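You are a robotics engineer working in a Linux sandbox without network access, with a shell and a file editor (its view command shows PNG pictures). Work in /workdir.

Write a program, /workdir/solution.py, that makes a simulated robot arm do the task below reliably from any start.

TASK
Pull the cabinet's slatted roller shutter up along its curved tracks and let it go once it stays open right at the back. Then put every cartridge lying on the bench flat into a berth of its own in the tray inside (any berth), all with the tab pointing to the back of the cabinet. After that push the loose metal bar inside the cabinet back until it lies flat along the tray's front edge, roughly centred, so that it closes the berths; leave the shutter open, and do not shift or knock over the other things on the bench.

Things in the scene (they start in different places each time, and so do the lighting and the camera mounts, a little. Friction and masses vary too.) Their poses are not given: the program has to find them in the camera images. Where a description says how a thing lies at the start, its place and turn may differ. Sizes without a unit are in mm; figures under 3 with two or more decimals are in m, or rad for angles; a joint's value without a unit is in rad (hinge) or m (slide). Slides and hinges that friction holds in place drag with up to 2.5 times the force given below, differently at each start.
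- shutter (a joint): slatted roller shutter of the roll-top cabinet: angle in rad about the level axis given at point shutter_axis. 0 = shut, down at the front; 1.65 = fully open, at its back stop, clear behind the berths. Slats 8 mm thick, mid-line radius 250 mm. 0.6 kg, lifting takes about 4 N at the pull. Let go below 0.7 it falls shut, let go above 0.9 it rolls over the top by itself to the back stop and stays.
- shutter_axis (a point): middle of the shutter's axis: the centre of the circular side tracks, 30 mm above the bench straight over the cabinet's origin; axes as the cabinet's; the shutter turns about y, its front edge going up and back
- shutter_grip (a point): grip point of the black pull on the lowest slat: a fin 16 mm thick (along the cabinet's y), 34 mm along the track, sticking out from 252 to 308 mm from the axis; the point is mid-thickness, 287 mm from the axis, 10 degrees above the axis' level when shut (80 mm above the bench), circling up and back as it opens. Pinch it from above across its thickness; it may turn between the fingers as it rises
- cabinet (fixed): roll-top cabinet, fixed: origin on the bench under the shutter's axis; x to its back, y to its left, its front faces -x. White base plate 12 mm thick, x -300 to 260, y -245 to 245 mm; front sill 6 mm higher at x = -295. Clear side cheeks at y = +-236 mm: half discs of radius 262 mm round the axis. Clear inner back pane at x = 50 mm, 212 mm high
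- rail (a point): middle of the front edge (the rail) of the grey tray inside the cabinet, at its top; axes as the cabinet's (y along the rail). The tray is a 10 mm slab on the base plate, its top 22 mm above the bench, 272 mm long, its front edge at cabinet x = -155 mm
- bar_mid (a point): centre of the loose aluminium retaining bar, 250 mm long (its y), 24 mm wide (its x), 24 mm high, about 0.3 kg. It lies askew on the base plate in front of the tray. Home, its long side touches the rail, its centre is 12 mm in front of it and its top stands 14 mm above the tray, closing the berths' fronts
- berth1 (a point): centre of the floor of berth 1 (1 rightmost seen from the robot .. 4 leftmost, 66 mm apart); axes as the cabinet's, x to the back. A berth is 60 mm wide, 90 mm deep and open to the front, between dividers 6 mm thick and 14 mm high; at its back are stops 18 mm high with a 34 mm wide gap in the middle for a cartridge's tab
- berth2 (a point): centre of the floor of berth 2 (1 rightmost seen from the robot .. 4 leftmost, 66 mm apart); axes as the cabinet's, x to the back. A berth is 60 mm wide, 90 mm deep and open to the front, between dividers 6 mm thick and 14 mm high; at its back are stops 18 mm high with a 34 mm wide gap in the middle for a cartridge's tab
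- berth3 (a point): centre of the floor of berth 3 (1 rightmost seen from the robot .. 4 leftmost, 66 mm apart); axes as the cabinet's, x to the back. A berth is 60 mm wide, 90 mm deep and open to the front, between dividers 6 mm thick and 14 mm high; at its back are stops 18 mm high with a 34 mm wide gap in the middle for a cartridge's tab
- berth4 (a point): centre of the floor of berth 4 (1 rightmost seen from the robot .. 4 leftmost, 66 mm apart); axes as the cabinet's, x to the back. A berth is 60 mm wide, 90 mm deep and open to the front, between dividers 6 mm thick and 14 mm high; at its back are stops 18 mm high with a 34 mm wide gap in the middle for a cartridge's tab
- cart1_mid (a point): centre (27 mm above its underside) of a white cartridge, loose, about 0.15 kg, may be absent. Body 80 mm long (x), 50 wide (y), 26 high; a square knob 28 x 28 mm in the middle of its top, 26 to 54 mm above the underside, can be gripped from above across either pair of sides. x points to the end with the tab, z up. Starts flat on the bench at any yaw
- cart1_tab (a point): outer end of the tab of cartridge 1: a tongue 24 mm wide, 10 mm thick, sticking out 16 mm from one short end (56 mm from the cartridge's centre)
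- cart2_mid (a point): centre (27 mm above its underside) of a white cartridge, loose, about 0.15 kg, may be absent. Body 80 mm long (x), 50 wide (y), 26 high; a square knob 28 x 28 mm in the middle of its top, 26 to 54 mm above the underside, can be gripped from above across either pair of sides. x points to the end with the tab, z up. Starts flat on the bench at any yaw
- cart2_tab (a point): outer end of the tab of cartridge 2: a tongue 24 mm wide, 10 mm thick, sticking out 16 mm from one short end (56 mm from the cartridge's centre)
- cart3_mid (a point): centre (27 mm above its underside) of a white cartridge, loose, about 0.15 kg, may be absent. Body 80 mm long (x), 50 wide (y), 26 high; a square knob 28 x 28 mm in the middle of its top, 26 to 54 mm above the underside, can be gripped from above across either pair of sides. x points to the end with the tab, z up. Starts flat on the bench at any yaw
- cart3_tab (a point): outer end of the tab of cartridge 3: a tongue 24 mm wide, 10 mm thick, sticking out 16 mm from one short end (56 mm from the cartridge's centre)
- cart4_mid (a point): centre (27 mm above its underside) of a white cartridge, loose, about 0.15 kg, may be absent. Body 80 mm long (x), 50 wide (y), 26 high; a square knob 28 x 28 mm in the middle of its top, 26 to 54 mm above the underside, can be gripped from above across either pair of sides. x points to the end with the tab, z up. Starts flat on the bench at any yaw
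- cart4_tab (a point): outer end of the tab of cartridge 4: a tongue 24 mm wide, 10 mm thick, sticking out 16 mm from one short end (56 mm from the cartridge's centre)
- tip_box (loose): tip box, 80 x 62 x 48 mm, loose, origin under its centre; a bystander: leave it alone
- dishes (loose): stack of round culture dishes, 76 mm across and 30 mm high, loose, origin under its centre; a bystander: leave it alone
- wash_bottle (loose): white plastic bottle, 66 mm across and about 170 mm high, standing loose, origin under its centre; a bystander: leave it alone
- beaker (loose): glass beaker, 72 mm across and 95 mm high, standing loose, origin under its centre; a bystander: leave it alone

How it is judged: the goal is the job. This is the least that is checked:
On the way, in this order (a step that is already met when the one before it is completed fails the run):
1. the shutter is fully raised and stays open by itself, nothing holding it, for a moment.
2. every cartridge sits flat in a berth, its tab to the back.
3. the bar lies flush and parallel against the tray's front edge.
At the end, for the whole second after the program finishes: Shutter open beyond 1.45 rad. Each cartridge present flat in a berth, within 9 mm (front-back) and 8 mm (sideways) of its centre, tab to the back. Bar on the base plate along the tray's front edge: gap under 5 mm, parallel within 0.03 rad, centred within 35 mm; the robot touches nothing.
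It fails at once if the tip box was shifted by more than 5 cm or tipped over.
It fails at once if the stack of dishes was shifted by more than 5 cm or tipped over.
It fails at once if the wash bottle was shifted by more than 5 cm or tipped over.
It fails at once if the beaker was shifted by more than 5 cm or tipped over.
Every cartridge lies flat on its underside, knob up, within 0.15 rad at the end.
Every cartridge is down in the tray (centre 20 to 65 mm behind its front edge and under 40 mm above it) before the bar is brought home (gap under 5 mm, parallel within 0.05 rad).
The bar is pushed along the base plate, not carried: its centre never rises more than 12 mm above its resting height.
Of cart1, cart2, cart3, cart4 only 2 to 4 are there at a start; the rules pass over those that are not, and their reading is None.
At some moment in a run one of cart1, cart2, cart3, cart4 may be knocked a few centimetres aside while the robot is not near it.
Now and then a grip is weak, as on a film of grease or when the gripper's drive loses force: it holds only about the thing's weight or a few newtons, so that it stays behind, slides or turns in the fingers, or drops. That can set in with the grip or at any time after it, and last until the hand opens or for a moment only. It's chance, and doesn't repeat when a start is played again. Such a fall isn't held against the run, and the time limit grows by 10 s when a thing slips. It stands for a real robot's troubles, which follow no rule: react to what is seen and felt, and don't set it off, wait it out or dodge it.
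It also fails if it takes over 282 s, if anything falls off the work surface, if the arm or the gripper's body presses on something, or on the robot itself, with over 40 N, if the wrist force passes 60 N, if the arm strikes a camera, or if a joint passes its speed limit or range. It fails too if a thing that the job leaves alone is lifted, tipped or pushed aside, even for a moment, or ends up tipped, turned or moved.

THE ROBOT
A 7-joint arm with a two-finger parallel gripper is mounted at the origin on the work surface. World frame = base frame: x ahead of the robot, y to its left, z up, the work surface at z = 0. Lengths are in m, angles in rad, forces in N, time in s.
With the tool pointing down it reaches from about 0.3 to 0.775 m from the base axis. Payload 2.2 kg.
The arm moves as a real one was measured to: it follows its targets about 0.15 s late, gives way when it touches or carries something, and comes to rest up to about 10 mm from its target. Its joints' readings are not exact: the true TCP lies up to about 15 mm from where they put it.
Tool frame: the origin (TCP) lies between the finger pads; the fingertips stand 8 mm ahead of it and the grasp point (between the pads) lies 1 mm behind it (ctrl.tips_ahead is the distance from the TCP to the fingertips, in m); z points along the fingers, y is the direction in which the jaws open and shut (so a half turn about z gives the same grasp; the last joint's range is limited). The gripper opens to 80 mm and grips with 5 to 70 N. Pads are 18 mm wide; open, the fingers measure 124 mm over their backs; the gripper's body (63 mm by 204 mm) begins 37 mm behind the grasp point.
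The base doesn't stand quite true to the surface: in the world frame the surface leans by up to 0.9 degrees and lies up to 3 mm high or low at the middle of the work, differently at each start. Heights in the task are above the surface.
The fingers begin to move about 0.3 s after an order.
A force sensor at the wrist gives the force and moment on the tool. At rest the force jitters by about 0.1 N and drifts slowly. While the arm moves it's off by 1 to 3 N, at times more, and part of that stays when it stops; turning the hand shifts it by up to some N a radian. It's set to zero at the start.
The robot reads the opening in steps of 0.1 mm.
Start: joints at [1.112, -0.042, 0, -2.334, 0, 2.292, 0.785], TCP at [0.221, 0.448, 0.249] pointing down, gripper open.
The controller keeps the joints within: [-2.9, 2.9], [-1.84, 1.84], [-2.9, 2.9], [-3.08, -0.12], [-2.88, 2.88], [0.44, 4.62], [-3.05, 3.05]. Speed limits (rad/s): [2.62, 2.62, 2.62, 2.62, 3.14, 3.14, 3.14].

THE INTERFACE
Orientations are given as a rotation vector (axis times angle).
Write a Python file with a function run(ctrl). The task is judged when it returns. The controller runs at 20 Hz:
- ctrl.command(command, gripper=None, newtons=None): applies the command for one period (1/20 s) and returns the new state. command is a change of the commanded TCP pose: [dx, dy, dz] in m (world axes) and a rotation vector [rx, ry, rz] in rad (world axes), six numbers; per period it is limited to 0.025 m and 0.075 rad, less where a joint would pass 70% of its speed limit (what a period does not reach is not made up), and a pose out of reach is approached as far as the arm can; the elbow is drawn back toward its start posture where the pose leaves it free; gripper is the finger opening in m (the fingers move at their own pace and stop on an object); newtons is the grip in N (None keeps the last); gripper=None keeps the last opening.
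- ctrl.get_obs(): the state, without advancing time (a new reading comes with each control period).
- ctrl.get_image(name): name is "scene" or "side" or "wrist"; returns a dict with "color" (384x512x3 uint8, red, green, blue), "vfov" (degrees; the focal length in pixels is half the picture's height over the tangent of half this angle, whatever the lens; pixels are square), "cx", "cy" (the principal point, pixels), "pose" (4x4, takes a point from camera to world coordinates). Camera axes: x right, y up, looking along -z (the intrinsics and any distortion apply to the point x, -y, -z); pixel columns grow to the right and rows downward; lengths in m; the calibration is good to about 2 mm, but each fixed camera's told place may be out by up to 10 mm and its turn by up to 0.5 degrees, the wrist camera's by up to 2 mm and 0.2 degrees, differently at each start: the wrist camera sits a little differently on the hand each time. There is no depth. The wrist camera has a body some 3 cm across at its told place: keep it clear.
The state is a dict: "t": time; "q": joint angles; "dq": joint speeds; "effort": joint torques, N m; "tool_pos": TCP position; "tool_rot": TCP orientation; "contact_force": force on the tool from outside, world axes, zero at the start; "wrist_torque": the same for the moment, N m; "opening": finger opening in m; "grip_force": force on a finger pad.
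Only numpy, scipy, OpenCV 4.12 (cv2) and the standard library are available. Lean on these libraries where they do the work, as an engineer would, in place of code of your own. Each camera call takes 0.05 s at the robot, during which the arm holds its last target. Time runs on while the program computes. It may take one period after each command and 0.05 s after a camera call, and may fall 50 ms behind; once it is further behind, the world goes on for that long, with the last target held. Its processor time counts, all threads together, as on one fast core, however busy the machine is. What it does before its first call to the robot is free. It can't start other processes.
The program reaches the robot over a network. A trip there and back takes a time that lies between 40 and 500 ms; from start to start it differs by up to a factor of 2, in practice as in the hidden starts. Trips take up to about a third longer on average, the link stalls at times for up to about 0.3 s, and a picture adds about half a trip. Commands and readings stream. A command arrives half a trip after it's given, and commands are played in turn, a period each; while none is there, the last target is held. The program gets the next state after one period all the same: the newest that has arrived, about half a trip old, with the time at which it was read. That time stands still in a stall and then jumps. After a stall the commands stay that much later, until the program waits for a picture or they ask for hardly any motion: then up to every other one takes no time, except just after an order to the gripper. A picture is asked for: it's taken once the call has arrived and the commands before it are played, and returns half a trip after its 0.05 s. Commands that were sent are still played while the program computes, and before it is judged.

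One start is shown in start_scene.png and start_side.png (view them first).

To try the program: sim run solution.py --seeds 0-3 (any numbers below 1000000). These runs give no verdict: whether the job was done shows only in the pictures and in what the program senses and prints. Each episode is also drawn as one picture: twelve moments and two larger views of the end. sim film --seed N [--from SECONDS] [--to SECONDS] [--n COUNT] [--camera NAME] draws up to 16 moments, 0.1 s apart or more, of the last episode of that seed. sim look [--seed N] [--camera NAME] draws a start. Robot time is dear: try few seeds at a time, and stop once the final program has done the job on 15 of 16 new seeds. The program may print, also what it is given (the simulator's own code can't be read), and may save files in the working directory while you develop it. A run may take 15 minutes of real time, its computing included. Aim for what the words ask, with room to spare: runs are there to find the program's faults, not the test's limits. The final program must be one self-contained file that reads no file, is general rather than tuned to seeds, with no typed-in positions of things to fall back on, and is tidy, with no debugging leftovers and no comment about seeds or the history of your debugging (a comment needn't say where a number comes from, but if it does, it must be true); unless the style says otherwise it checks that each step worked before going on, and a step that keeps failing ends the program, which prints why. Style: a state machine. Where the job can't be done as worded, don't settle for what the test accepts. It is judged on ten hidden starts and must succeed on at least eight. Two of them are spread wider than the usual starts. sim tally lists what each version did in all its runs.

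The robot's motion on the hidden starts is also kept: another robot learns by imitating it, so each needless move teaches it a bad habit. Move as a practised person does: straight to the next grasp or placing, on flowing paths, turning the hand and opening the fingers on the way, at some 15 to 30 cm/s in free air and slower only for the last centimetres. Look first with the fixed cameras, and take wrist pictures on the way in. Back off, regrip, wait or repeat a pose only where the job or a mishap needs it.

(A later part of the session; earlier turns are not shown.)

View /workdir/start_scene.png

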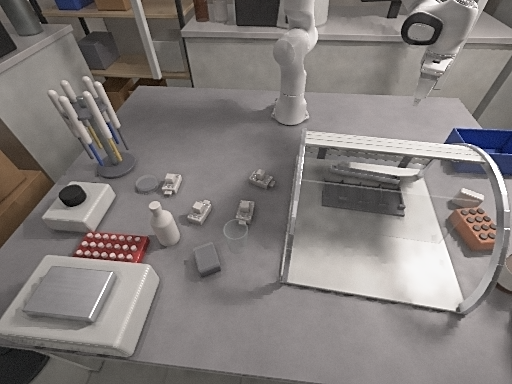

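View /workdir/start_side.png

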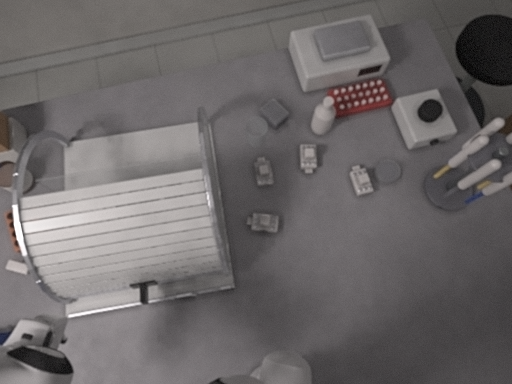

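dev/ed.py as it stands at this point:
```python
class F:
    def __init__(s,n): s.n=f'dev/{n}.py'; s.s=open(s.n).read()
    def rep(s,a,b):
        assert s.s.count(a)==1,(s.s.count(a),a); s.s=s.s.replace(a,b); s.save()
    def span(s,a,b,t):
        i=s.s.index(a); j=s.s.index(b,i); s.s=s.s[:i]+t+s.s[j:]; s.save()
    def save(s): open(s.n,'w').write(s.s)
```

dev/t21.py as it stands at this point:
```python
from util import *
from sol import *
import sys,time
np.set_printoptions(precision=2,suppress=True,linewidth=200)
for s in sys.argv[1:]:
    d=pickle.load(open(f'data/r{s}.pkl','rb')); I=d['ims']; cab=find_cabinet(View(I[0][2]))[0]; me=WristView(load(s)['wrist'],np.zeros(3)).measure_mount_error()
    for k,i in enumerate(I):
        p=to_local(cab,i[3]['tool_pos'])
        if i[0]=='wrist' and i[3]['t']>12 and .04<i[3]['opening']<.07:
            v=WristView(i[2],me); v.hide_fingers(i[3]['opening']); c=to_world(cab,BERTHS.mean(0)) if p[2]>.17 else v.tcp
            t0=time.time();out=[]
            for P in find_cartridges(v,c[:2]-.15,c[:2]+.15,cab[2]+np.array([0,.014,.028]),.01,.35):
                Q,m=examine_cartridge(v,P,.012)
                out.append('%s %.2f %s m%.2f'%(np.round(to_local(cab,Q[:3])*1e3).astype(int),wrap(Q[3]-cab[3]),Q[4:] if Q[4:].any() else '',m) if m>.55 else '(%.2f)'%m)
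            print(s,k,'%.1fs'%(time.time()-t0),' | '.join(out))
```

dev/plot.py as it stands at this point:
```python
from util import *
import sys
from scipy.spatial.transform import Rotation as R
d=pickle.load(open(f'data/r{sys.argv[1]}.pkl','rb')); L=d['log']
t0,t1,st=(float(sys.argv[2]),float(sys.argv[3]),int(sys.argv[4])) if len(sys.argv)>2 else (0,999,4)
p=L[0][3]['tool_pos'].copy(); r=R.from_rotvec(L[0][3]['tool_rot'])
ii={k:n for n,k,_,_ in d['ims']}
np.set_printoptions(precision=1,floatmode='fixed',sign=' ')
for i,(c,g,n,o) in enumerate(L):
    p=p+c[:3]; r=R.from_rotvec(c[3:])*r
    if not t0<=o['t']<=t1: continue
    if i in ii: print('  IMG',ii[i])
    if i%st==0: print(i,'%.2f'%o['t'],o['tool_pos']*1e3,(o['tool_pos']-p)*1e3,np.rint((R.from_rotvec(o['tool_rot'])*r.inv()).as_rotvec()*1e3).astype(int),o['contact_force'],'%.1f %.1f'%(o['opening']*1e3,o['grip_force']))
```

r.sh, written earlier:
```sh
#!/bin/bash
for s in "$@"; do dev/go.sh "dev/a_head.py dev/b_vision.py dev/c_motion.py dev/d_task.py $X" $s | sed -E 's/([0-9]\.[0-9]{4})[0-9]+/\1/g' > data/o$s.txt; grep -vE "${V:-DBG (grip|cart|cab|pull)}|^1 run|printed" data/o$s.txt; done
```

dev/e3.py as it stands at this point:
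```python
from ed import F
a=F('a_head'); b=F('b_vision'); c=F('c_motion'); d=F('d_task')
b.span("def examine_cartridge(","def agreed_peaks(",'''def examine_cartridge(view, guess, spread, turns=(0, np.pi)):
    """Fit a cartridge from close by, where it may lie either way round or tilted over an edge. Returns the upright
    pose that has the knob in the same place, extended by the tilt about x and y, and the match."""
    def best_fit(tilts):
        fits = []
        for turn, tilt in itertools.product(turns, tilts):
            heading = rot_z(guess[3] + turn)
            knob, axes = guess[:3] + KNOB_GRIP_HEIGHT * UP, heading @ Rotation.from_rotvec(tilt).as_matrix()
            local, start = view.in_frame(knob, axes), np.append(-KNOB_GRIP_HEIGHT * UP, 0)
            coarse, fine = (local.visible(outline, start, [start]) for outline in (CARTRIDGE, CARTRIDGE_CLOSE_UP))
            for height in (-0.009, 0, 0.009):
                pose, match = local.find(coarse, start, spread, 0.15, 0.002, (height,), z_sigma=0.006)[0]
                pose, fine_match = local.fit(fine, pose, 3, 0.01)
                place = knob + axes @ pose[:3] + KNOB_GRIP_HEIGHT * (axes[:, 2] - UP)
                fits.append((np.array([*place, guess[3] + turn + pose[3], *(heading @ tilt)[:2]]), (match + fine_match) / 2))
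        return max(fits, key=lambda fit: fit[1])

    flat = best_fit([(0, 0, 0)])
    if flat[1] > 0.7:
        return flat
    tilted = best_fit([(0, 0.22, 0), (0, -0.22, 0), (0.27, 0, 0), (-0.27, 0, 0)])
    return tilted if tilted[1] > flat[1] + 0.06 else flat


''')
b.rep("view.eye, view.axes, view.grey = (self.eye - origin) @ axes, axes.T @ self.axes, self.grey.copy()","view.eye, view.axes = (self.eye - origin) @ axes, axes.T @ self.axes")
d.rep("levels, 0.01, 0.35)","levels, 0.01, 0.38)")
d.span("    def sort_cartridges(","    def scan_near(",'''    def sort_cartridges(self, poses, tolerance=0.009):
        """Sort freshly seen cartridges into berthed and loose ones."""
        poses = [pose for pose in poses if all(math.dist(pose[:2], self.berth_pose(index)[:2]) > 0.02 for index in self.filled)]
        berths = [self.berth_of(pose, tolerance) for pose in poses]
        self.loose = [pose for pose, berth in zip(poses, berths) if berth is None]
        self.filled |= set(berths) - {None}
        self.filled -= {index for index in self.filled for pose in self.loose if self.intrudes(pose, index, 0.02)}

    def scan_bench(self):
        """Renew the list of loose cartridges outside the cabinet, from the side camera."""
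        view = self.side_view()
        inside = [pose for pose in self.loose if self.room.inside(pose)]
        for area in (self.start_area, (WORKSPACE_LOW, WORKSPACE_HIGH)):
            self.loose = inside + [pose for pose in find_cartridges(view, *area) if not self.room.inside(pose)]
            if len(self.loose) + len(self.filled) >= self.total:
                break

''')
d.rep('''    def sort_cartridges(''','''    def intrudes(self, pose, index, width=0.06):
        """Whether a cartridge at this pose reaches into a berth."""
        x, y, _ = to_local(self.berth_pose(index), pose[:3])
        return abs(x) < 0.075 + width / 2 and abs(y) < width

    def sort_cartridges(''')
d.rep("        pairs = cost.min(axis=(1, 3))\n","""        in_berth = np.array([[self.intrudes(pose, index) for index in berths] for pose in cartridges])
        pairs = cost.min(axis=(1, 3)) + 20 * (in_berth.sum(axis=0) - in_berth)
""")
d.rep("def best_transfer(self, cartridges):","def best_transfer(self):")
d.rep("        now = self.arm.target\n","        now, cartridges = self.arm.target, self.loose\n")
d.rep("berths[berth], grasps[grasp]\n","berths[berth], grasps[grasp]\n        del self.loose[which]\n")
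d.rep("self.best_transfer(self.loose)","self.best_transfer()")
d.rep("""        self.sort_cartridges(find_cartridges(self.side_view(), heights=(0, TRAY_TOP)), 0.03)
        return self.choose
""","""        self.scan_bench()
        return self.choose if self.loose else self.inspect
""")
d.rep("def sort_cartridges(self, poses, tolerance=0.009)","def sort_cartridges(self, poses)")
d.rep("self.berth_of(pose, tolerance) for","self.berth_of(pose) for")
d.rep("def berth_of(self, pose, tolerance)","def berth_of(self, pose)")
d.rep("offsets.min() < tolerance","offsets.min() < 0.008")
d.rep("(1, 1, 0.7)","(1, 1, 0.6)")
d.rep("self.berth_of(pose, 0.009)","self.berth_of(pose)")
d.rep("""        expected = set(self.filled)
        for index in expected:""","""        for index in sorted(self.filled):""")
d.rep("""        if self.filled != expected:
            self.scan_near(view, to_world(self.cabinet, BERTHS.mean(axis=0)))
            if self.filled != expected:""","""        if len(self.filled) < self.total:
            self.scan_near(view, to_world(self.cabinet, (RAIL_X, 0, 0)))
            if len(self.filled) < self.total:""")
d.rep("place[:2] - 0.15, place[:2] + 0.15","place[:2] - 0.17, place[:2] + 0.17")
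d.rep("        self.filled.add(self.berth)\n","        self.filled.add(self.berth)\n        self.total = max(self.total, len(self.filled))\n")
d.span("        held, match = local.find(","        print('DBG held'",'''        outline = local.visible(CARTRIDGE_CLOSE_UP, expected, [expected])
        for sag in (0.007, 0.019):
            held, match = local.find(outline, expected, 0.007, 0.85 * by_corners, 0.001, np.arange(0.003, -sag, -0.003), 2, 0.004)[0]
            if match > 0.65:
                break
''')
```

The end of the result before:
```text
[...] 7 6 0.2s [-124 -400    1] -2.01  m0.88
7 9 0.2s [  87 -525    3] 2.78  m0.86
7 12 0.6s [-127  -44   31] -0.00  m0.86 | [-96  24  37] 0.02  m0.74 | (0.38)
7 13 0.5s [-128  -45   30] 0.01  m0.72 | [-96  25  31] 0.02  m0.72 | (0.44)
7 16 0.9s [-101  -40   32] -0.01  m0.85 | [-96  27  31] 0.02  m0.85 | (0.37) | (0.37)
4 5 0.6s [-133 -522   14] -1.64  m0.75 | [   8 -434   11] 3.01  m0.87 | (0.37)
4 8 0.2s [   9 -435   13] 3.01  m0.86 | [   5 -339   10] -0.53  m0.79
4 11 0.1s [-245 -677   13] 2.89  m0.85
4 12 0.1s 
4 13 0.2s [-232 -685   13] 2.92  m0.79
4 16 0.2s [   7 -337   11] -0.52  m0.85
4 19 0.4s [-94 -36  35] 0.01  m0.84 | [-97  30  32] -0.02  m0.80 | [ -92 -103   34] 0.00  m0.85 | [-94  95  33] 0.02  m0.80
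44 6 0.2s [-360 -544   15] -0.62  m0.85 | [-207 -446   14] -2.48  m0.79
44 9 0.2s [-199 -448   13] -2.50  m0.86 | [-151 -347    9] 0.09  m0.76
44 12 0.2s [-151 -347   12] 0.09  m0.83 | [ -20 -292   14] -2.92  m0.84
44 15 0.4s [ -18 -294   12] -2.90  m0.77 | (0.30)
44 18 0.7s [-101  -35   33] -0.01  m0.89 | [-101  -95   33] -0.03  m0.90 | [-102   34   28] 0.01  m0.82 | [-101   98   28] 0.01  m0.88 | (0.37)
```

```bash
cd /workdir && grep -n "def intrudes" dev/d_task.py && cat > dev/e4.py <<'E'
from ed import F
b=F('b_vision')
b.rep("""                fits.append((np.array([*place, guess[3] + turn + pose[3], *(heading @ tilt)[:2]]), (match + fine_match) / 2))
        return max(fits, key=lambda fit: fit[1])
""","""                match = (match + fine_match) / 2
                evidence = (match - 0.5) * len(coarse.points)
                fits.append((evidence, np.array([*place, guess[3] + turn + pose[3], *(heading @ tilt)[:2]]), match))
        return max(fits, key=lambda fit: fit[0])[1:]
""")
b.rep("if flat[1] > 0.7:","if flat[1] > 0.78:")
b.rep("flat[1] + 0.06","flat[1] + 0.08")
E
python dev/e4.py; python dev/t21.py 0 7 4 44 43 3 16 20 33 28| cut -c1-260
```

```text
226:    def intrudes(self, pose, index, width=0.06):
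0 6 0.4s [-310 -451   11] -1.27  m0.85 | (0.39)
0 9 0.3s [ -41 -512   11] -3.04  m0.88 | [-169 -595   13] -1.63  m0.84
0 12 0.2s [ -77 -345   13] -1.23  m0.82
0 15 0.2s [ -37 -512   14] -3.04  m0.80
0 18 0.9s [-98  23  42] 0.02  m0.89 | [-97 -41  41] 0.01  m0.87 | [ -96 -105   39] 0.01  m0.85 | [-159   95   34] 0.02 [-0.01 -0.22] m0.93 | (0.46)
0 19 0.7s [-99 -40  42] 0.01  m0.85 | [-103   21   46] 0.03  m0.76 | [ -97 -105   38] 0.01  m0.85 | (0.43)
7 6 0.2s [-124 -400    1] -2.01  m0.88
7 9 0.2s [  87 -525    3] 2.78  m0.86
7 12 0.8s [-127  -44   31] -0.00  m0.86 | [-96  24  37] 0.02  m0.74 | (0.38)
7 13 1.0s [-128  -45   30] 0.01  m0.72 | [-96  25  31] 0.02  m0.72 | (0.44)
7 16 0.6s [-101  -40   32] -0.01  m0.85 | [-96  27  31] 0.02  m0.85 | (0.37) | (0.37)
4 5 0.7s [-133 -522   14] -1.64  m0.75 | [   8 -434   11] 3.01  m0.87 | (0.37)
4 8 0.2s [   9 -435   13] 3.01  m0.86 | [   5 -339   10] -0.53  m0.79
4 11 0.2s [-245 -677   13] 2.89  m0.85
4 12 0.1s 
4 13 0.2s [-232 -685   13] 2.92  m0.79
4 16 0.2s [   7 -337   11] -0.52  m0.85
4 19 0.3s [-94 -36  35] 0.01  m0.84 | [-97  30  32] -0.02  m0.80 | [ -92 -103   34] 0.00  m0.85 | [-94  95  33] 0.02  m0.80
44 6 0.3s [-360 -544   15] -0.62  m0.85 | [-207 -446   14] -2.48  m0.79
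44 9 0.3s [-199 -448   13] -2.50  m0.86 | [-151 -347    9] 0.09  m0.76
44 12 0.2s [-151 -347   12] 0.09  m0.83 | [ -20 -292   14] -2.92  m0.84
44 15 0.5s [ -18 -294   12] -2.90  m0.77 | (0.30)
44 18 0.6s [-101  -35   33] -0.01  m0.89 | [-101  -95   33] -0.03  m0.90 | [-102   34   28] 0.01  m0.82 | [-101   98   28] 0.01  m0.88 | (0.37)
43 6 0.3s [-157 -432   12] 2.53  m0.85 | [ -23 -354   13] 1.44  m0.81
3 5 0.5s [-193 -507    9] -0.35  m0.85 | [-118 -449    7] 2.70  m0.87 | [-259 -401    4] 3.06  m0.76
3 9 0.1s [-276 -581    5] -1.96  m0.87
3 13 0.1s [-117 -449   11] 2.70  m0.85
3 17 0.5s [-256 -400    7] 3.06  m0.79 | (0.35)
3 21 0.3s [-103   31   32] 0.02  m0.88 | [-106  -29   36] -0.00  m0.89 | [-103   95   34] 0.02  m0.90 | [-107 -103   33] 0.01  m0.86
16 5 0.3s [-183 -398    9] -0.95  m0.82 | [-208 -505    9] -0.39  m0.86
16 8 0.2s [-183 -400    8] -0.96  m0.79
16 12 0.2s [ -30 -348   10] -2.58  m0.84
16 16 0.6s [-110  -36   30] 0.01  m0.86 | [-107   39   28] -0.03  m0.88 | (0.38)
20 5 0.3s [-153 -690   15] -2.67  m0.85 | [-234 -646   10] -2.36  m0.85
20 8 0.2s [-219 -819   19] 1.46  m0.85
20 12 0.5s [-154 -694   15] -2.66  m0.77
20 15 0.6s [-101  -32   32] 0.01  m0.87 | [-102  -97   32] -0.01  m0.91 | [-103   34   28] 0.01  m0.88 | (0.39)
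33 5 0.3s [-240 -560   15] 2.75  m0.81 | [-115 -631   14] -1.33  m0.82
33 8 0.2s [-240 -560   12] 2.77  m0.84
33 11 0.8s [  -3 -343   10] 0.19  m0.83 | (0.36) | (0.32)
33 14 0.9s [-96 -34  34] 0.01  m0.85 | [-96  32  32] 0.02  m0.82 | [-99  95  32] 0.01  m0.84 | (0.39) | (0.36)
28 6 0.2s [-121 -712   12] -1.34  m0.83
28 9 0.2s [  12 -518   15] 0.52  m0.88
28 12 0.2s [-225 -551    9] -2.30  m0.88
28 15 0.2s [  86 -397   16] 3.08  m0.86
28 18 0.7s [-98 -37  39] 0.01  m0.86 | [-99  30  37] 0.03  m0.86 | [ -98 -103   37] -0.01  m0.86 | [-102   92   37] 0.02  m0.80 | (0.38)
```

```bash
cd /workdir && dev/r.sh 0 1 2
```

```text
seed 0: ran (77.59 s, 2.19 s of it while the program computed)
  peaks (forces smoothed over 0.04 s; joint_speed as a share of its limit): {'wrist_N': 14.13, 'joint_speed': 0.42}
    DBG choice [ 0.341  -0.2888  0.0002 -1.3616] 1 [3.1416 0.    ] 0.0887 [0.1182, 0.2258]
    DBG held [-0.0006  0.     -0.0006 -0.0014] 0.7777 0.0278
    DBG tray [ 0.0001 -0.006   0.0006  0.0135] 0.8047
    DBG seat [ 0.0006  0.0002 -0.     -0.0017 -0.0009] [-0.3632 -0.6439  2.3385]
    DBG choice [ 0.4805 -0.4487  0.0002 -1.7086] 2 [3.1416 0.    ] 0.1717 [0.1664, 0.1386]
    DBG held [-0.0006 -0.     -0.0014 -0.0014] 0.7751 0.0278
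    DBG tray [0.0013 0.0004 0.0003 0.0002] 0.7901
    DBG seat [ 0.0005 -0.0009 -0.0004  0.007  -0.003 ] [-0.348  -0.3316  2.7461]
    DBG choice [ 0.5907 -0.2088  0.0002 -1.3155] 0 [3.1416 0.42  ] 0.8925 [0.0260, 0.0436]
    DBG held [-0.0009 -0.0011 -0.     -0.0059] 0.8040 0.0278
    DBG tray [-0.002  -0.0024 -0.0031 -0.0026] 0.9241
    DBG seat [ 0.0008 -0.001   0.0008  0.0046 -0.0005] [-0.9959 -0.331   8.0527]
    DBG choice [ 0.6152 -0.3768  0.0002 -3.123 ] 3 [3.1416 0.35  ] 1.0445 [0.0921, 0.0311]
    DBG held [ 0.0012 -0.0009  0.0017 -0.0211] 0.6561 0.0278
    DBG tray [ 0.0024  0.0001  0.0029 -0.0039] 0.9248
    DBG seat [-0.0004 -0.0003  0.0038  0.0006  0.0019] [-3.8489 -0.4485 11.7092]
    DBG tray [0.0004 0.0001 0.0004 0.0011] 0.7771
    DBG placed 0 [0.0016 0.0053 0.0051] -0.0243 [0. 0.] 0.4299
    DBG placed 1 [-0.0004 -0.0001  0.0034] 0.0052 [0. 0.] 0.8787
    DBG placed 2 [-0.001  -0.002   0.0035] 0.0124 [0. 0.] 0.8942
    DBG placed 3 [-0.0022 -0.0001  0.0013] 0.0140 [0. 0.] 0.8810
    DBG near [(array([-0.111 ,  0.031 ,  0.0256]), array([-0.0555,  0.    ,  0.    ]), 0.8989), (array([-0.1104, -0.033 ,  0.0255]), array([-0.0636,  0.    ,  0.    ]), 0.8790), (array([-0.1217,  0.0921,  0.0394]), array([-0.0324,  0.    ,  0.    ]), 0.7871), (array([-0.1694, -0.0941,  0.0203]), array([-0.0349, -0.0226, -0.2188]), 0.8213), (array([-0.1537,  0.031 ,  0.0278]), array([-0.08,  0.  ,  0.  ]), 0.3742)]
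    60.0 s: a cartridge does not sit in its berth; trying again
    DBG choice [ 0.5331  0.0369  0.0309 -0.0349] 0 [3.1416 0.    ] 0.1261 [0.0295, 0.2463]
    DBG held [-0.0003 -0.     -0.0009 -0.0051] 0.6660 0.0278
    DBG tray [-0.0027  0.0015 -0.0008  0.0044] 0.8670
    DBG seat [-0.      0.0004 -0.0001  0.001   0.0012] [-0.4539  0.683   1.8765]
    DBG tray [ 0.0015 -0.0004  0.0006 -0.0014] 0.8534
    DBG placed 0 [0.0003 0.0005 0.0023] -0.0129 [0. 0.] 0.8435
    DBG placed 1 [ 0.0003 -0.0007  0.0032] 0.0024 [0. 0.] 0.8715
    DBG placed 2 [-0.0008 -0.0025  0.0039] 0.0098 [0. 0.] 0.8989
    DBG placed 3 [-0.002  -0.0009  0.0022] 0.0109 [0. 0.] 0.8773
    DBG bar [-0.2142  0.0161  0.0102] -0.0713 0.8734
    DBG pushed [-0.0011  0.0041  0.0023 -0.0058 -0.0242] [-9.324   0.3943  4.8518]
    DBG bar end -0.0004 0.0077 -0.0027 0.8355
    Done: the shutter is open, the cartridges are berthed and the bar is home
seed 0 drawn, picture: /workdir/pics/film_65_0.png
seed 1: ran (52.92 s, 1.2 s of it while the program computed)
  peaks (forces smoothed over 0.04 s; joint_speed as a share of its limit): {'wrist_N': 14.09, 'joint_speed': 0.42}
    DBG choice [ 0.5394 -0.3788  0.0002 -0.9966] 1 [3.1416 0.    ] 0.0584 [0.1925, 0.0612]
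    DBG held [-0.0005 -0.0002 -0.001  -0.003 ] 0.8089 0.0278
    DBG tray [ 0.0014 -0.0068 -0.0022  0.013 ] 0.8134
    DBG seat [-0.     -0.0005 -0.0003  0.0007 -0.0013] [0.2659 0.5021 1.946 ]
    DBG choice [ 0.4455 -0.3181  0.0003  1.084 ] 2 [0. 0.] 0.1775 [0.1500, 0.1582]
    DBG held [-0.0006 -0.0006 -0.0022  0.0134] 0.7888 0.0278
    DBG tray [ 0.0009  0.0006  0.0006 -0.0014] 0.8524
    DBG seat [ 0.001  -0.0002  0.0004  0.0011  0.0034] [-0.8793 -0.9195  4.6029]
    DBG choice [ 0.5897 -0.17    0.0003 -1.3212] 0 [ 0.   -0.14] 0.2842 [0.0328, 0.0872]
    DBG held [-0.0024 -0.0001  0.      0.0024] 0.8483 0.0278
    DBG tray [-0.0012 -0.0014 -0.0006 -0.0028] 0.8446
    DBG seat [ 0.0002 -0.0002  0.0003 -0.0002  0.0011] [1.0603 0.3732 3.1757]
    DBG tray [ 0.0018  0.0014  0.0007 -0.0017] 0.8137
    DBG placed 0 [0.0017 0.0005 0.0017] 0.0003 [0. 0.] 0.8103
    DBG placed 1 [ 0.0011 -0.0012  0.0004] -0.0034 [0. 0.] 0.8218
    DBG placed 2 [-0.005   0.0055  0.0012] 0.0008 [0. 0.] 0.8447
    DBG bar [-0.2128 -0.0029  0.0109] -0.0237 0.9053
    DBG pushed [-0.0015  0.0022  0.0022 -0.0004  0.0214] [-8.9451 -1.46    4.8594]
    DBG bar end -0.0002 0.0047 -0.0019 0.8987
    Done: the shutter is open, the cartridges are berthed and the bar is home
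seed 1 drawn, picture: /workdir/pics/film_66_1.png
seed 2: ran (55.74 s, 0.84 s of it while the program computed)
  peaks (forces smoothed over 0.04 s; joint_speed as a share of its limit): {'wrist_N': 16.79, 'joint_speed': 0.4}
    DBG choice [ 0.6261 -0.2668  0.0003  1.9158] 2 [0. 0.] 0.1480 [0.0895, 0.0392]
    DBG held [ 0.0014 -0.0008 -0.0009  0.0215] 0.8314 0.0278
    DBG tray [ 0.002  -0.0048  0.      0.0027] 0.8602
    DBG seat [ 0.0001 -0.0003  0.0016 -0.0038  0.0007] [-2.7684 -0.6939  5.3892]
    DBG choice [ 0.5198 -0.4841  0.0002 -2.4984] 1 [3.1416 0.    ] 0.2041 [0.2589, 0.1009]
    DBG held [-0.0003 -0.      0.0003  0.0031] 0.8488 0.0278
    DBG tray [-0.0005  0.0004  0.     -0.0014] 0.7876
    DBG seat [ 0.0008 -0.0003  0.0007  0.0149 -0.0004] [-1.7627 -0.1344  6.8748]
    DBG choice [ 0.5503 -0.1749  0.0003 -1.895 ] 0 [3.1416 0.07  ] 0.3611 [0.0297, 0.1188]
    DBG held [ 0.0002 -0.0001  0.0002 -0.0046] 0.8367 0.0278
    DBG tray [-0.0017 -0.0008  0.0001 -0.0011] 0.8701
    DBG seat [-0.0001 -0.0001 -0.0004  0.0008  0.0004] [-1.2631 -0.5154  3.2394]
    DBG tray [ 0.0016  0.0008  0.0005 -0.0035] 0.8057
    DBG placed 0 [-0.0006  0.0018  0.0022] -0.0058 [0. 0.] 0.8662
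    DBG placed 1 [0.0006 0.0001 0.0024] 0.0138 [0. 0.] 0.8744
    DBG placed 2 [-0.0019 -0.0002  0.0049] -0.0020 [0. 0.] 0.8690
    DBG bar [-0.2096  0.0086  0.0098] -0.0853 0.8159
    DBG pushed [-0.0019  0.0038  0.0022  0.0011 -0.0266] [-9.0987  0.3386  3.9592]
    DBG bar end 0.0005 0.0063 0.0011 0.8955
    Done: the shutter is open, the cartridges are berthed and the bar is home
seed 2 drawn, picture: /workdir/pics/film_67_2.png
```

```bash
cd /workdir && cat > dev/inject.py <<'E'

PLAN={'raise_shutter':[8,22],'carry':[22,0,42]}
_step=Arm.step; _cnt={'n':None}
def step(self,target=None):
    if _cnt['n'] is not None:
        _cnt['n']-=1
        if _cnt['n']==0: self.order={'gripper':0.05}; print('DBG inject',self.obs['t'])
        if _cnt['n']==-9: self.order={'gripper':0}; _cnt['n']=None
    _step(self,target)
Arm.step=step
def _wrap(name):
    f=getattr(Job,name)
    def g(self):
        if PLAN[name]: _cnt['n']=PLAN[name].pop(0) or None
        r=f(self); return r
    setattr(Job,name,g)
for _n in PLAN: _wrap(_n)
E
X=dev/inject.py V='DBG (cab|grip|held|tray)' dev/r.sh 5
```

```text
seed 5: ran (77.57 s, 2.69 s of it while the program computed)
  peaks (forces smoothed over 0.04 s; joint_speed as a share of its limit): {'wrist_N': 17.69, 'joint_speed': 0.42}
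    DBG pull [ 0.0076  0.0012 -0.0051 -0.005 ] 0.8959
    DBG inject 6.1167
    7.5 s: the pull slipped out of the fingers; trying again
    DBG shutter -0.0087
    DBG pull [ 0.0006 -0.0005 -0.0003 -0.0055] 0.8895
    DBG inject 13.9833
    15.3 s: the pull slipped out of the fingers; trying again
    DBG shutter 0.0087
    DBG pull [-0.0002 -0.0001 -0.0003 -0.005 ] 0.8952
    DBG choice [ 0.4817 -0.1241  0.0003 -1.5674] 2 [3.1416 0.28  ] 0.2721 [0.0340, 0.1561]
    DBG cart [ 0.0056 -0.0077  0.0038  0.0037] [0. 0.] 0.8170
    DBG inject 31.65
    32.8 s: the cartridge slipped out of the fingers; trying again
    DBG near [(array([-0.3003, -0.2811, -0.0031]), array([-0.3184,  0.    ,  0.    ]), 0.8627), (array([-0.1304, -0.0454,  0.0262]), array([0.0038, 0.    , 0.    ]), 0.5595), (array([-0.2726, -0.0899,  0.0458]), array([4.6824, 0.    , 0.    ]), 0.3420)]
    DBG choice [ 0.3225 -0.0367  0.0062 -0.3184] 2 [1.5708 0.7   ] 0.7776 [0.0329, 0.3446]
    DBG cart [-0.0048 -0.0001 -0.0019  0.0128] [0. 0.] 0.8821
    39.5 s: the cartridge slipped out of the fingers; trying again
    DBG near [(array([-0.2905, -0.291 , -0.0071]), array([-0.3061,  0.    ,  0.    ]), 0.8962), (array([-0.2809, -0.2179, -0.014 ]), array([1.5512, 0.    , 0.    ]), 0.3991), (array([-0.2096, -0.2881, -0.0051]), array([3.0168, 0.    , 0.    ]), 0.3714)]
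    DBG choice [ 0.332  -0.0469  0.0021 -0.3061] 2 [1.5708 0.7   ] 0.7203 [0.0323, 0.3323]
    DBG cart [0.0015 0.0008 0.0013 0.0115] [0. 0.] 0.8924
    44.8 s: the cartridge slipped out of the fingers; trying again
    DBG near [(array([-0.274 , -0.3052, -0.0068]), array([-0.3075,  0.    ,  0.    ]), 0.8672), (array([-0.278 , -0.2217,  0.0037]), array([1.5554, 0.    , 0.    ]), 0.3930), (array([-0.2755, -0.1731,  0.0306]), array([-1.5979,  0.    ,  0.    ]), 0.3712), (array([-0.2319, -0.2879,  0.0026]), array([-3.1709,  0.    ,  0.    ]), 0.3578)]
    DBG choice [ 0.348  -0.0617  0.0024 -0.3075] 2 [1.5708 0.63  ] 0.7074 [0.0299, 0.3130]
    DBG inject 46.9667
    DBG cart [0.0012 0.0002 0.0012 0.0059] [0. 0.] 0.8999
    48.3 s: the fingers met something above the knob; trying again
    DBG cart [ 0.0047 -0.0012 -0.0005 -0.0175] [0. 0.] 0.8552
    DBG seat [ 0.0002 -0.0001  0.0008  0.0033 -0.0033] [-3.1131 -1.6823  8.5294]
    DBG choice [ 0.4834 -0.383   0.0002 -2.3177] 1 [3.1416 0.    ] 0.1634 [0.1902, 0.1225]
    DBG cart [-0.0014 -0.0038  0.0023  0.0121] [0. 0.] 0.8519
    DBG seat [ 0.001   0.0003  0.0004 -0.0038 -0.0007] [-0.9846  0.0106  6.7865]
    DBG placed 1 [ 0.0012 -0.0006  0.0009] 0.0004 [0. 0.] 0.8980
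    DBG placed 2 [ 0.0027 -0.0054  0.0047] 0.0043 [0. 0.] 0.8921
    DBG bar [-0.2148 -0.0042  0.0093] -0.0977 0.9141
    DBG pushed [-0.0023  0.002   0.002  -0.0055 -0.0215] [-9.0834 -1.4119  3.738 ]
    DBG bar end -0.0005 0.0031 -0.0015 0.8985
    Done: the shutter is open, the cartridges are berthed and the bar is home
seed 5 drawn, picture: /workdir/pics/film_68_5.png
```

```bash
cd /workdir && grep "DBG grip" data/o5.txt; python dev/plot.py 5 37.5 40 2; python dev/plot.py 5 42.8 45 2; sim film --seed 5 --from 37.5 --to 45.5 --n 16 --camera wrist
```

```text
    DBG grip [ 0.0026  0.0011  0.0005 -0.0085  0.0126] 0.0278 39.9988 [0.3936 0.3174 0.6883]
    DBG grip [ 0.0016 -0.      0.0008 -0.0001  0.0028] 0.0278 39.9969 [-0.976   0.0323  1.2735]
    DBG grip [ 0.0018 -0.0003  0.0012  0.0009  0.0008] 0.0278 39.9925 [ 0.6297  0.2531 -0.22  ]
    DBG grip [ 0.0021  0.0011  0.0011  0.0042 -0.0042] 0.0278 39.9912 [-0.4722 -0.7418 -1.2128]
    DBG grip [ 0.0013 -0.0009  0.0002  0.0027 -0.    ] 0.0278 39.9755 [-0.5846  0.6916  1.5612]
678 37.56 [320.2 -36.3  62.5] [-3.0  4.1 15.8] [ 14  14   9] [ 0.0 -1.3 -0.1] 48.0 0.0
680 37.65 [320.7 -36.5  61.7] [-1.9  4.0 17.9] [ 15  12  10] [-0.1 -0.7  0.2] 48.0 0.0
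682 37.75 [320.4 -36.2  59.6] [-1.6  4.3 17.8] [ 16   9   9] [-0.4 -0.8  0.8] 48.0 0.0
684 37.85 [319.8 -36.1  56.3] [-2.2  4.4 14.4] [ 15   9   9] [-0.4 -0.8 -0.0] 48.0 0.0
686 37.96 [319.1 -36.4  52.2] [-2.9  4.1 10.3] [ 13  11   8] [ 0.0 -0.3  0.8] 48.0 0.0
688 38.06 [318.6 -36.6  48.6] [-3.5  4.0  6.8] [ 12  12   7] [-0.4  0.1 -0.3] 48.0 0.0
690 38.15 [318.2 -36.6  46.2] [-3.8  3.9  4.4] [ 12  13   7] [-0.7 -0.9 -0.2] 48.0 0.0
692 38.26 [318.5 -36.7  45.1] [-3.5  3.8  3.3] [ 12  13   7] [-0.2 -0.8  0.1] 48.0 0.0
694 38.35 [319.0 -36.8  45.1] [-3.0  3.7  3.2] [ 12  13   7] [ 0.1 -0.9 -0.2] 46.3 0.0
696 38.46 [319.3 -36.9  45.1] [-2.8  3.7  3.2] [ 12  12   6] [-0.2 -0.8  0.0] 37.2 0.0
698 38.55 [319.3 -36.8  45.1] [-2.7  3.7  3.2] [ 12  12   6] [-0.6 -0.7 -0.1] 28.1 0.2
700 38.66 [319.5 -36.8  45.1] [-2.6  3.7  2.3] [ 12  11   5] [-0.8 -0.8  1.1] 27.8 40.0
702 38.75 [319.5 -36.8  45.1] [-2.5  3.7 -2.1] [ 12  11   5] [-0.7 -0.9  0.7] 27.9 22.5
704 38.85 [319.6 -36.9  45.0] [ -2.4   3.7 -11.6] [ 12  10   4] [-0.7 -0.8  0.1] 28.0 4.7
706 38.96 [319.7 -36.9  45.0] [ -2.3   3.7 -28.7] [ 12  10   4] [-0.7 -0.7  0.2] 28.0 4.5
708 39.06 [319.8 -36.9  45.0] [ -2.2   4.0 -47.2] [ 12  10   3] [-0.6 -0.9 -0.3] 28.0 4.5
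710 39.15 [320.3 -36.9  45.3] [ -0.3   9.8 -61.7] [ 14   9   3] [-0.7 -1.0 -0.4] 28.0 4.5
712 39.26 [322.6 -37.9  48.6] [  5.2  23.1 -73.8] [ 14   3   7] [-0.3 -0.7 -1.0] 28.0 4.5
714 39.35 [326.9 -40.5  57.9] [ 13.8  39.0 -83.6] [ 10   1  10] [ 0.3 -0.3 -1.6] 27.9 4.5
716 39.45 [331.5 -43.7  74.5] [ 22.5  53.4 -88.3] [ 1 -3 12] [-0.9 -2.9  0.2] 19.4 0.0
718 39.56 [332.8 -49.4  94.9] [ 23.8  47.7 -67.9] [-11  -8  12] [ 1.0  1.5  1.7] 2.8 0.0
720 39.66 [330.0 -62.5 113.1] [ 21.0  34.6 -49.7] [-21 -11  10] [ 0.9  2.4 -1.2] 0.4 0.0
722 39.75 [325.8 -80.6 130.8] [ 16.8  16.6 -32.0] [-23 -15   5] [-1.2 -0.6 -0.4] 0.4 0.0
724 39.86 [319.3 -99.5 151.6] [ 10.3  -2.4 -11.2] [-20 -20  -4] [-1.2 -2.3  2.1] 0.4 0.0
726 39.95 [ 315.8 -103.7  161.3] [ 6.8 -6.6 -1.5] [-14 -26  -9] [-1.0 -1.8  2.3] 0.4 0.0
764 42.82 [331.2 -47.1  85.5] [-7.2  2.4 20.4] [ 11   9   1] [-0.8 -0.8 -0.6] 48.0 0.0
766 42.92 [332.0 -46.9  77.9] [-6.9  2.5 17.8] [ 12  12   2] [-0.1 -0.5  0.2] 48.0 0.0
768 43.02 [332.9 -46.5  71.6] [-6.1  2.8 15.9] [ 12  13   3] [ 0.6  0.1 -0.1] 48.0 0.0
770 43.12 [333.9 -46.0  65.8] [-5.1  3.3 14.2] [ 11  15   5] [-1.2 -0.8  0.4] 48.0 0.0
772 43.23 [334.4 -45.6  61.2] [-4.3  3.8 13.1] [  9  15   7] [-0.3 -0.5  0.7] 48.0 0.0
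774 43.33 [334.5 -45.3  57.0] [-4.0  4.2 12.1] [  8  16   8] [-0.0 -0.9  0.3] 48.0 0.0
776 43.42 [334.4 -45.4  53.6] [-3.9  4.3 11.6] [  7  16   9] [-0.6 -0.8 -0.4] 48.0 0.0
778 43.52 [334.3 -45.8  50.1] [-4.0  4.0  9.1] [  7  15   8] [ 0.1 -0.4  0.2] 48.0 0.0
780 43.62 [334.1 -46.1  47.4] [-4.1  3.7  6.4] [  8  15   8] [-0.1 -0.8 -0.3] 48.0 0.0
782 43.72 [334.2 -46.3  45.3] [-4.1  3.5  4.3] [  9  14   8] [-0.1 -0.5 -0.0] 48.0 0.0
784 43.83 [334.6 -46.4  44.4] [-3.7  3.4  3.4] [ 10  14   8] [-0.1 -0.5 -0.0] 48.0 0.0
786 43.92 [335.0 -46.4  44.5] [-3.2  3.4  3.5] [ 10  13   8] [-0.3 -0.7  0.3] 43.3 0.0
788 44.02 [335.2 -46.3  44.5] [-3.1  3.4  3.5] [ 10  13   7] [-0.4 -0.5  0.0] 33.9 0.0
790 44.12 [335.3 -46.4  44.5] [-2.9  3.4  3.6] [ 10  13   7] [-0.4 -0.7 -0.2] 27.8 40.0
792 44.22 [335.4 -46.4  44.5] [-2.8  3.4  0.9] [  9  12   7] [-0.3 -0.9 -0.8] 27.8 40.0
794 44.33 [335.5 -46.4  44.5] [-2.7  3.4 -5.6] [  9  12   6] [-0.4 -1.0 -0.7] 27.8 40.0
796 44.42 [335.6 -46.4  44.6] [ -2.7   3.4 -19.0] [ 10  12   6] [-0.5 -1.1 -1.2] 27.8 40.0
798 44.52 [336.6 -46.7  45.3] [ -1.7   3.1 -36.9] [ 9  9  5] [-0.6 -0.4 -2.1] 27.9 13.6
800 44.62 [339.8 -48.5  50.3] [  2.5   3.1 -47.8] [ 5  3  6] [-0.5 -0.8 -1.7] 27.9 12.7
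802 44.71 [344.5 -51.3  60.3] [ 11.8  10.1 -50.6] [-1 -2  3] [ 1.4 -1.1 -1.8] 27.8 12.7
804 44.83 [348.9 -53.9  81.1] [ 24.2  24.0 -44.7] [-3 -9 -1] [ 2.3 -0.9 -0.6] 11.7 0.0
806 44.92 [346.8 -60.0  97.2] [ 22.1  17.9 -30.3] [-13 -13   2] [ 0.5  0.7  1.6] 1.8 0.0
picture: /workdir/pics/part_1_5.png
```

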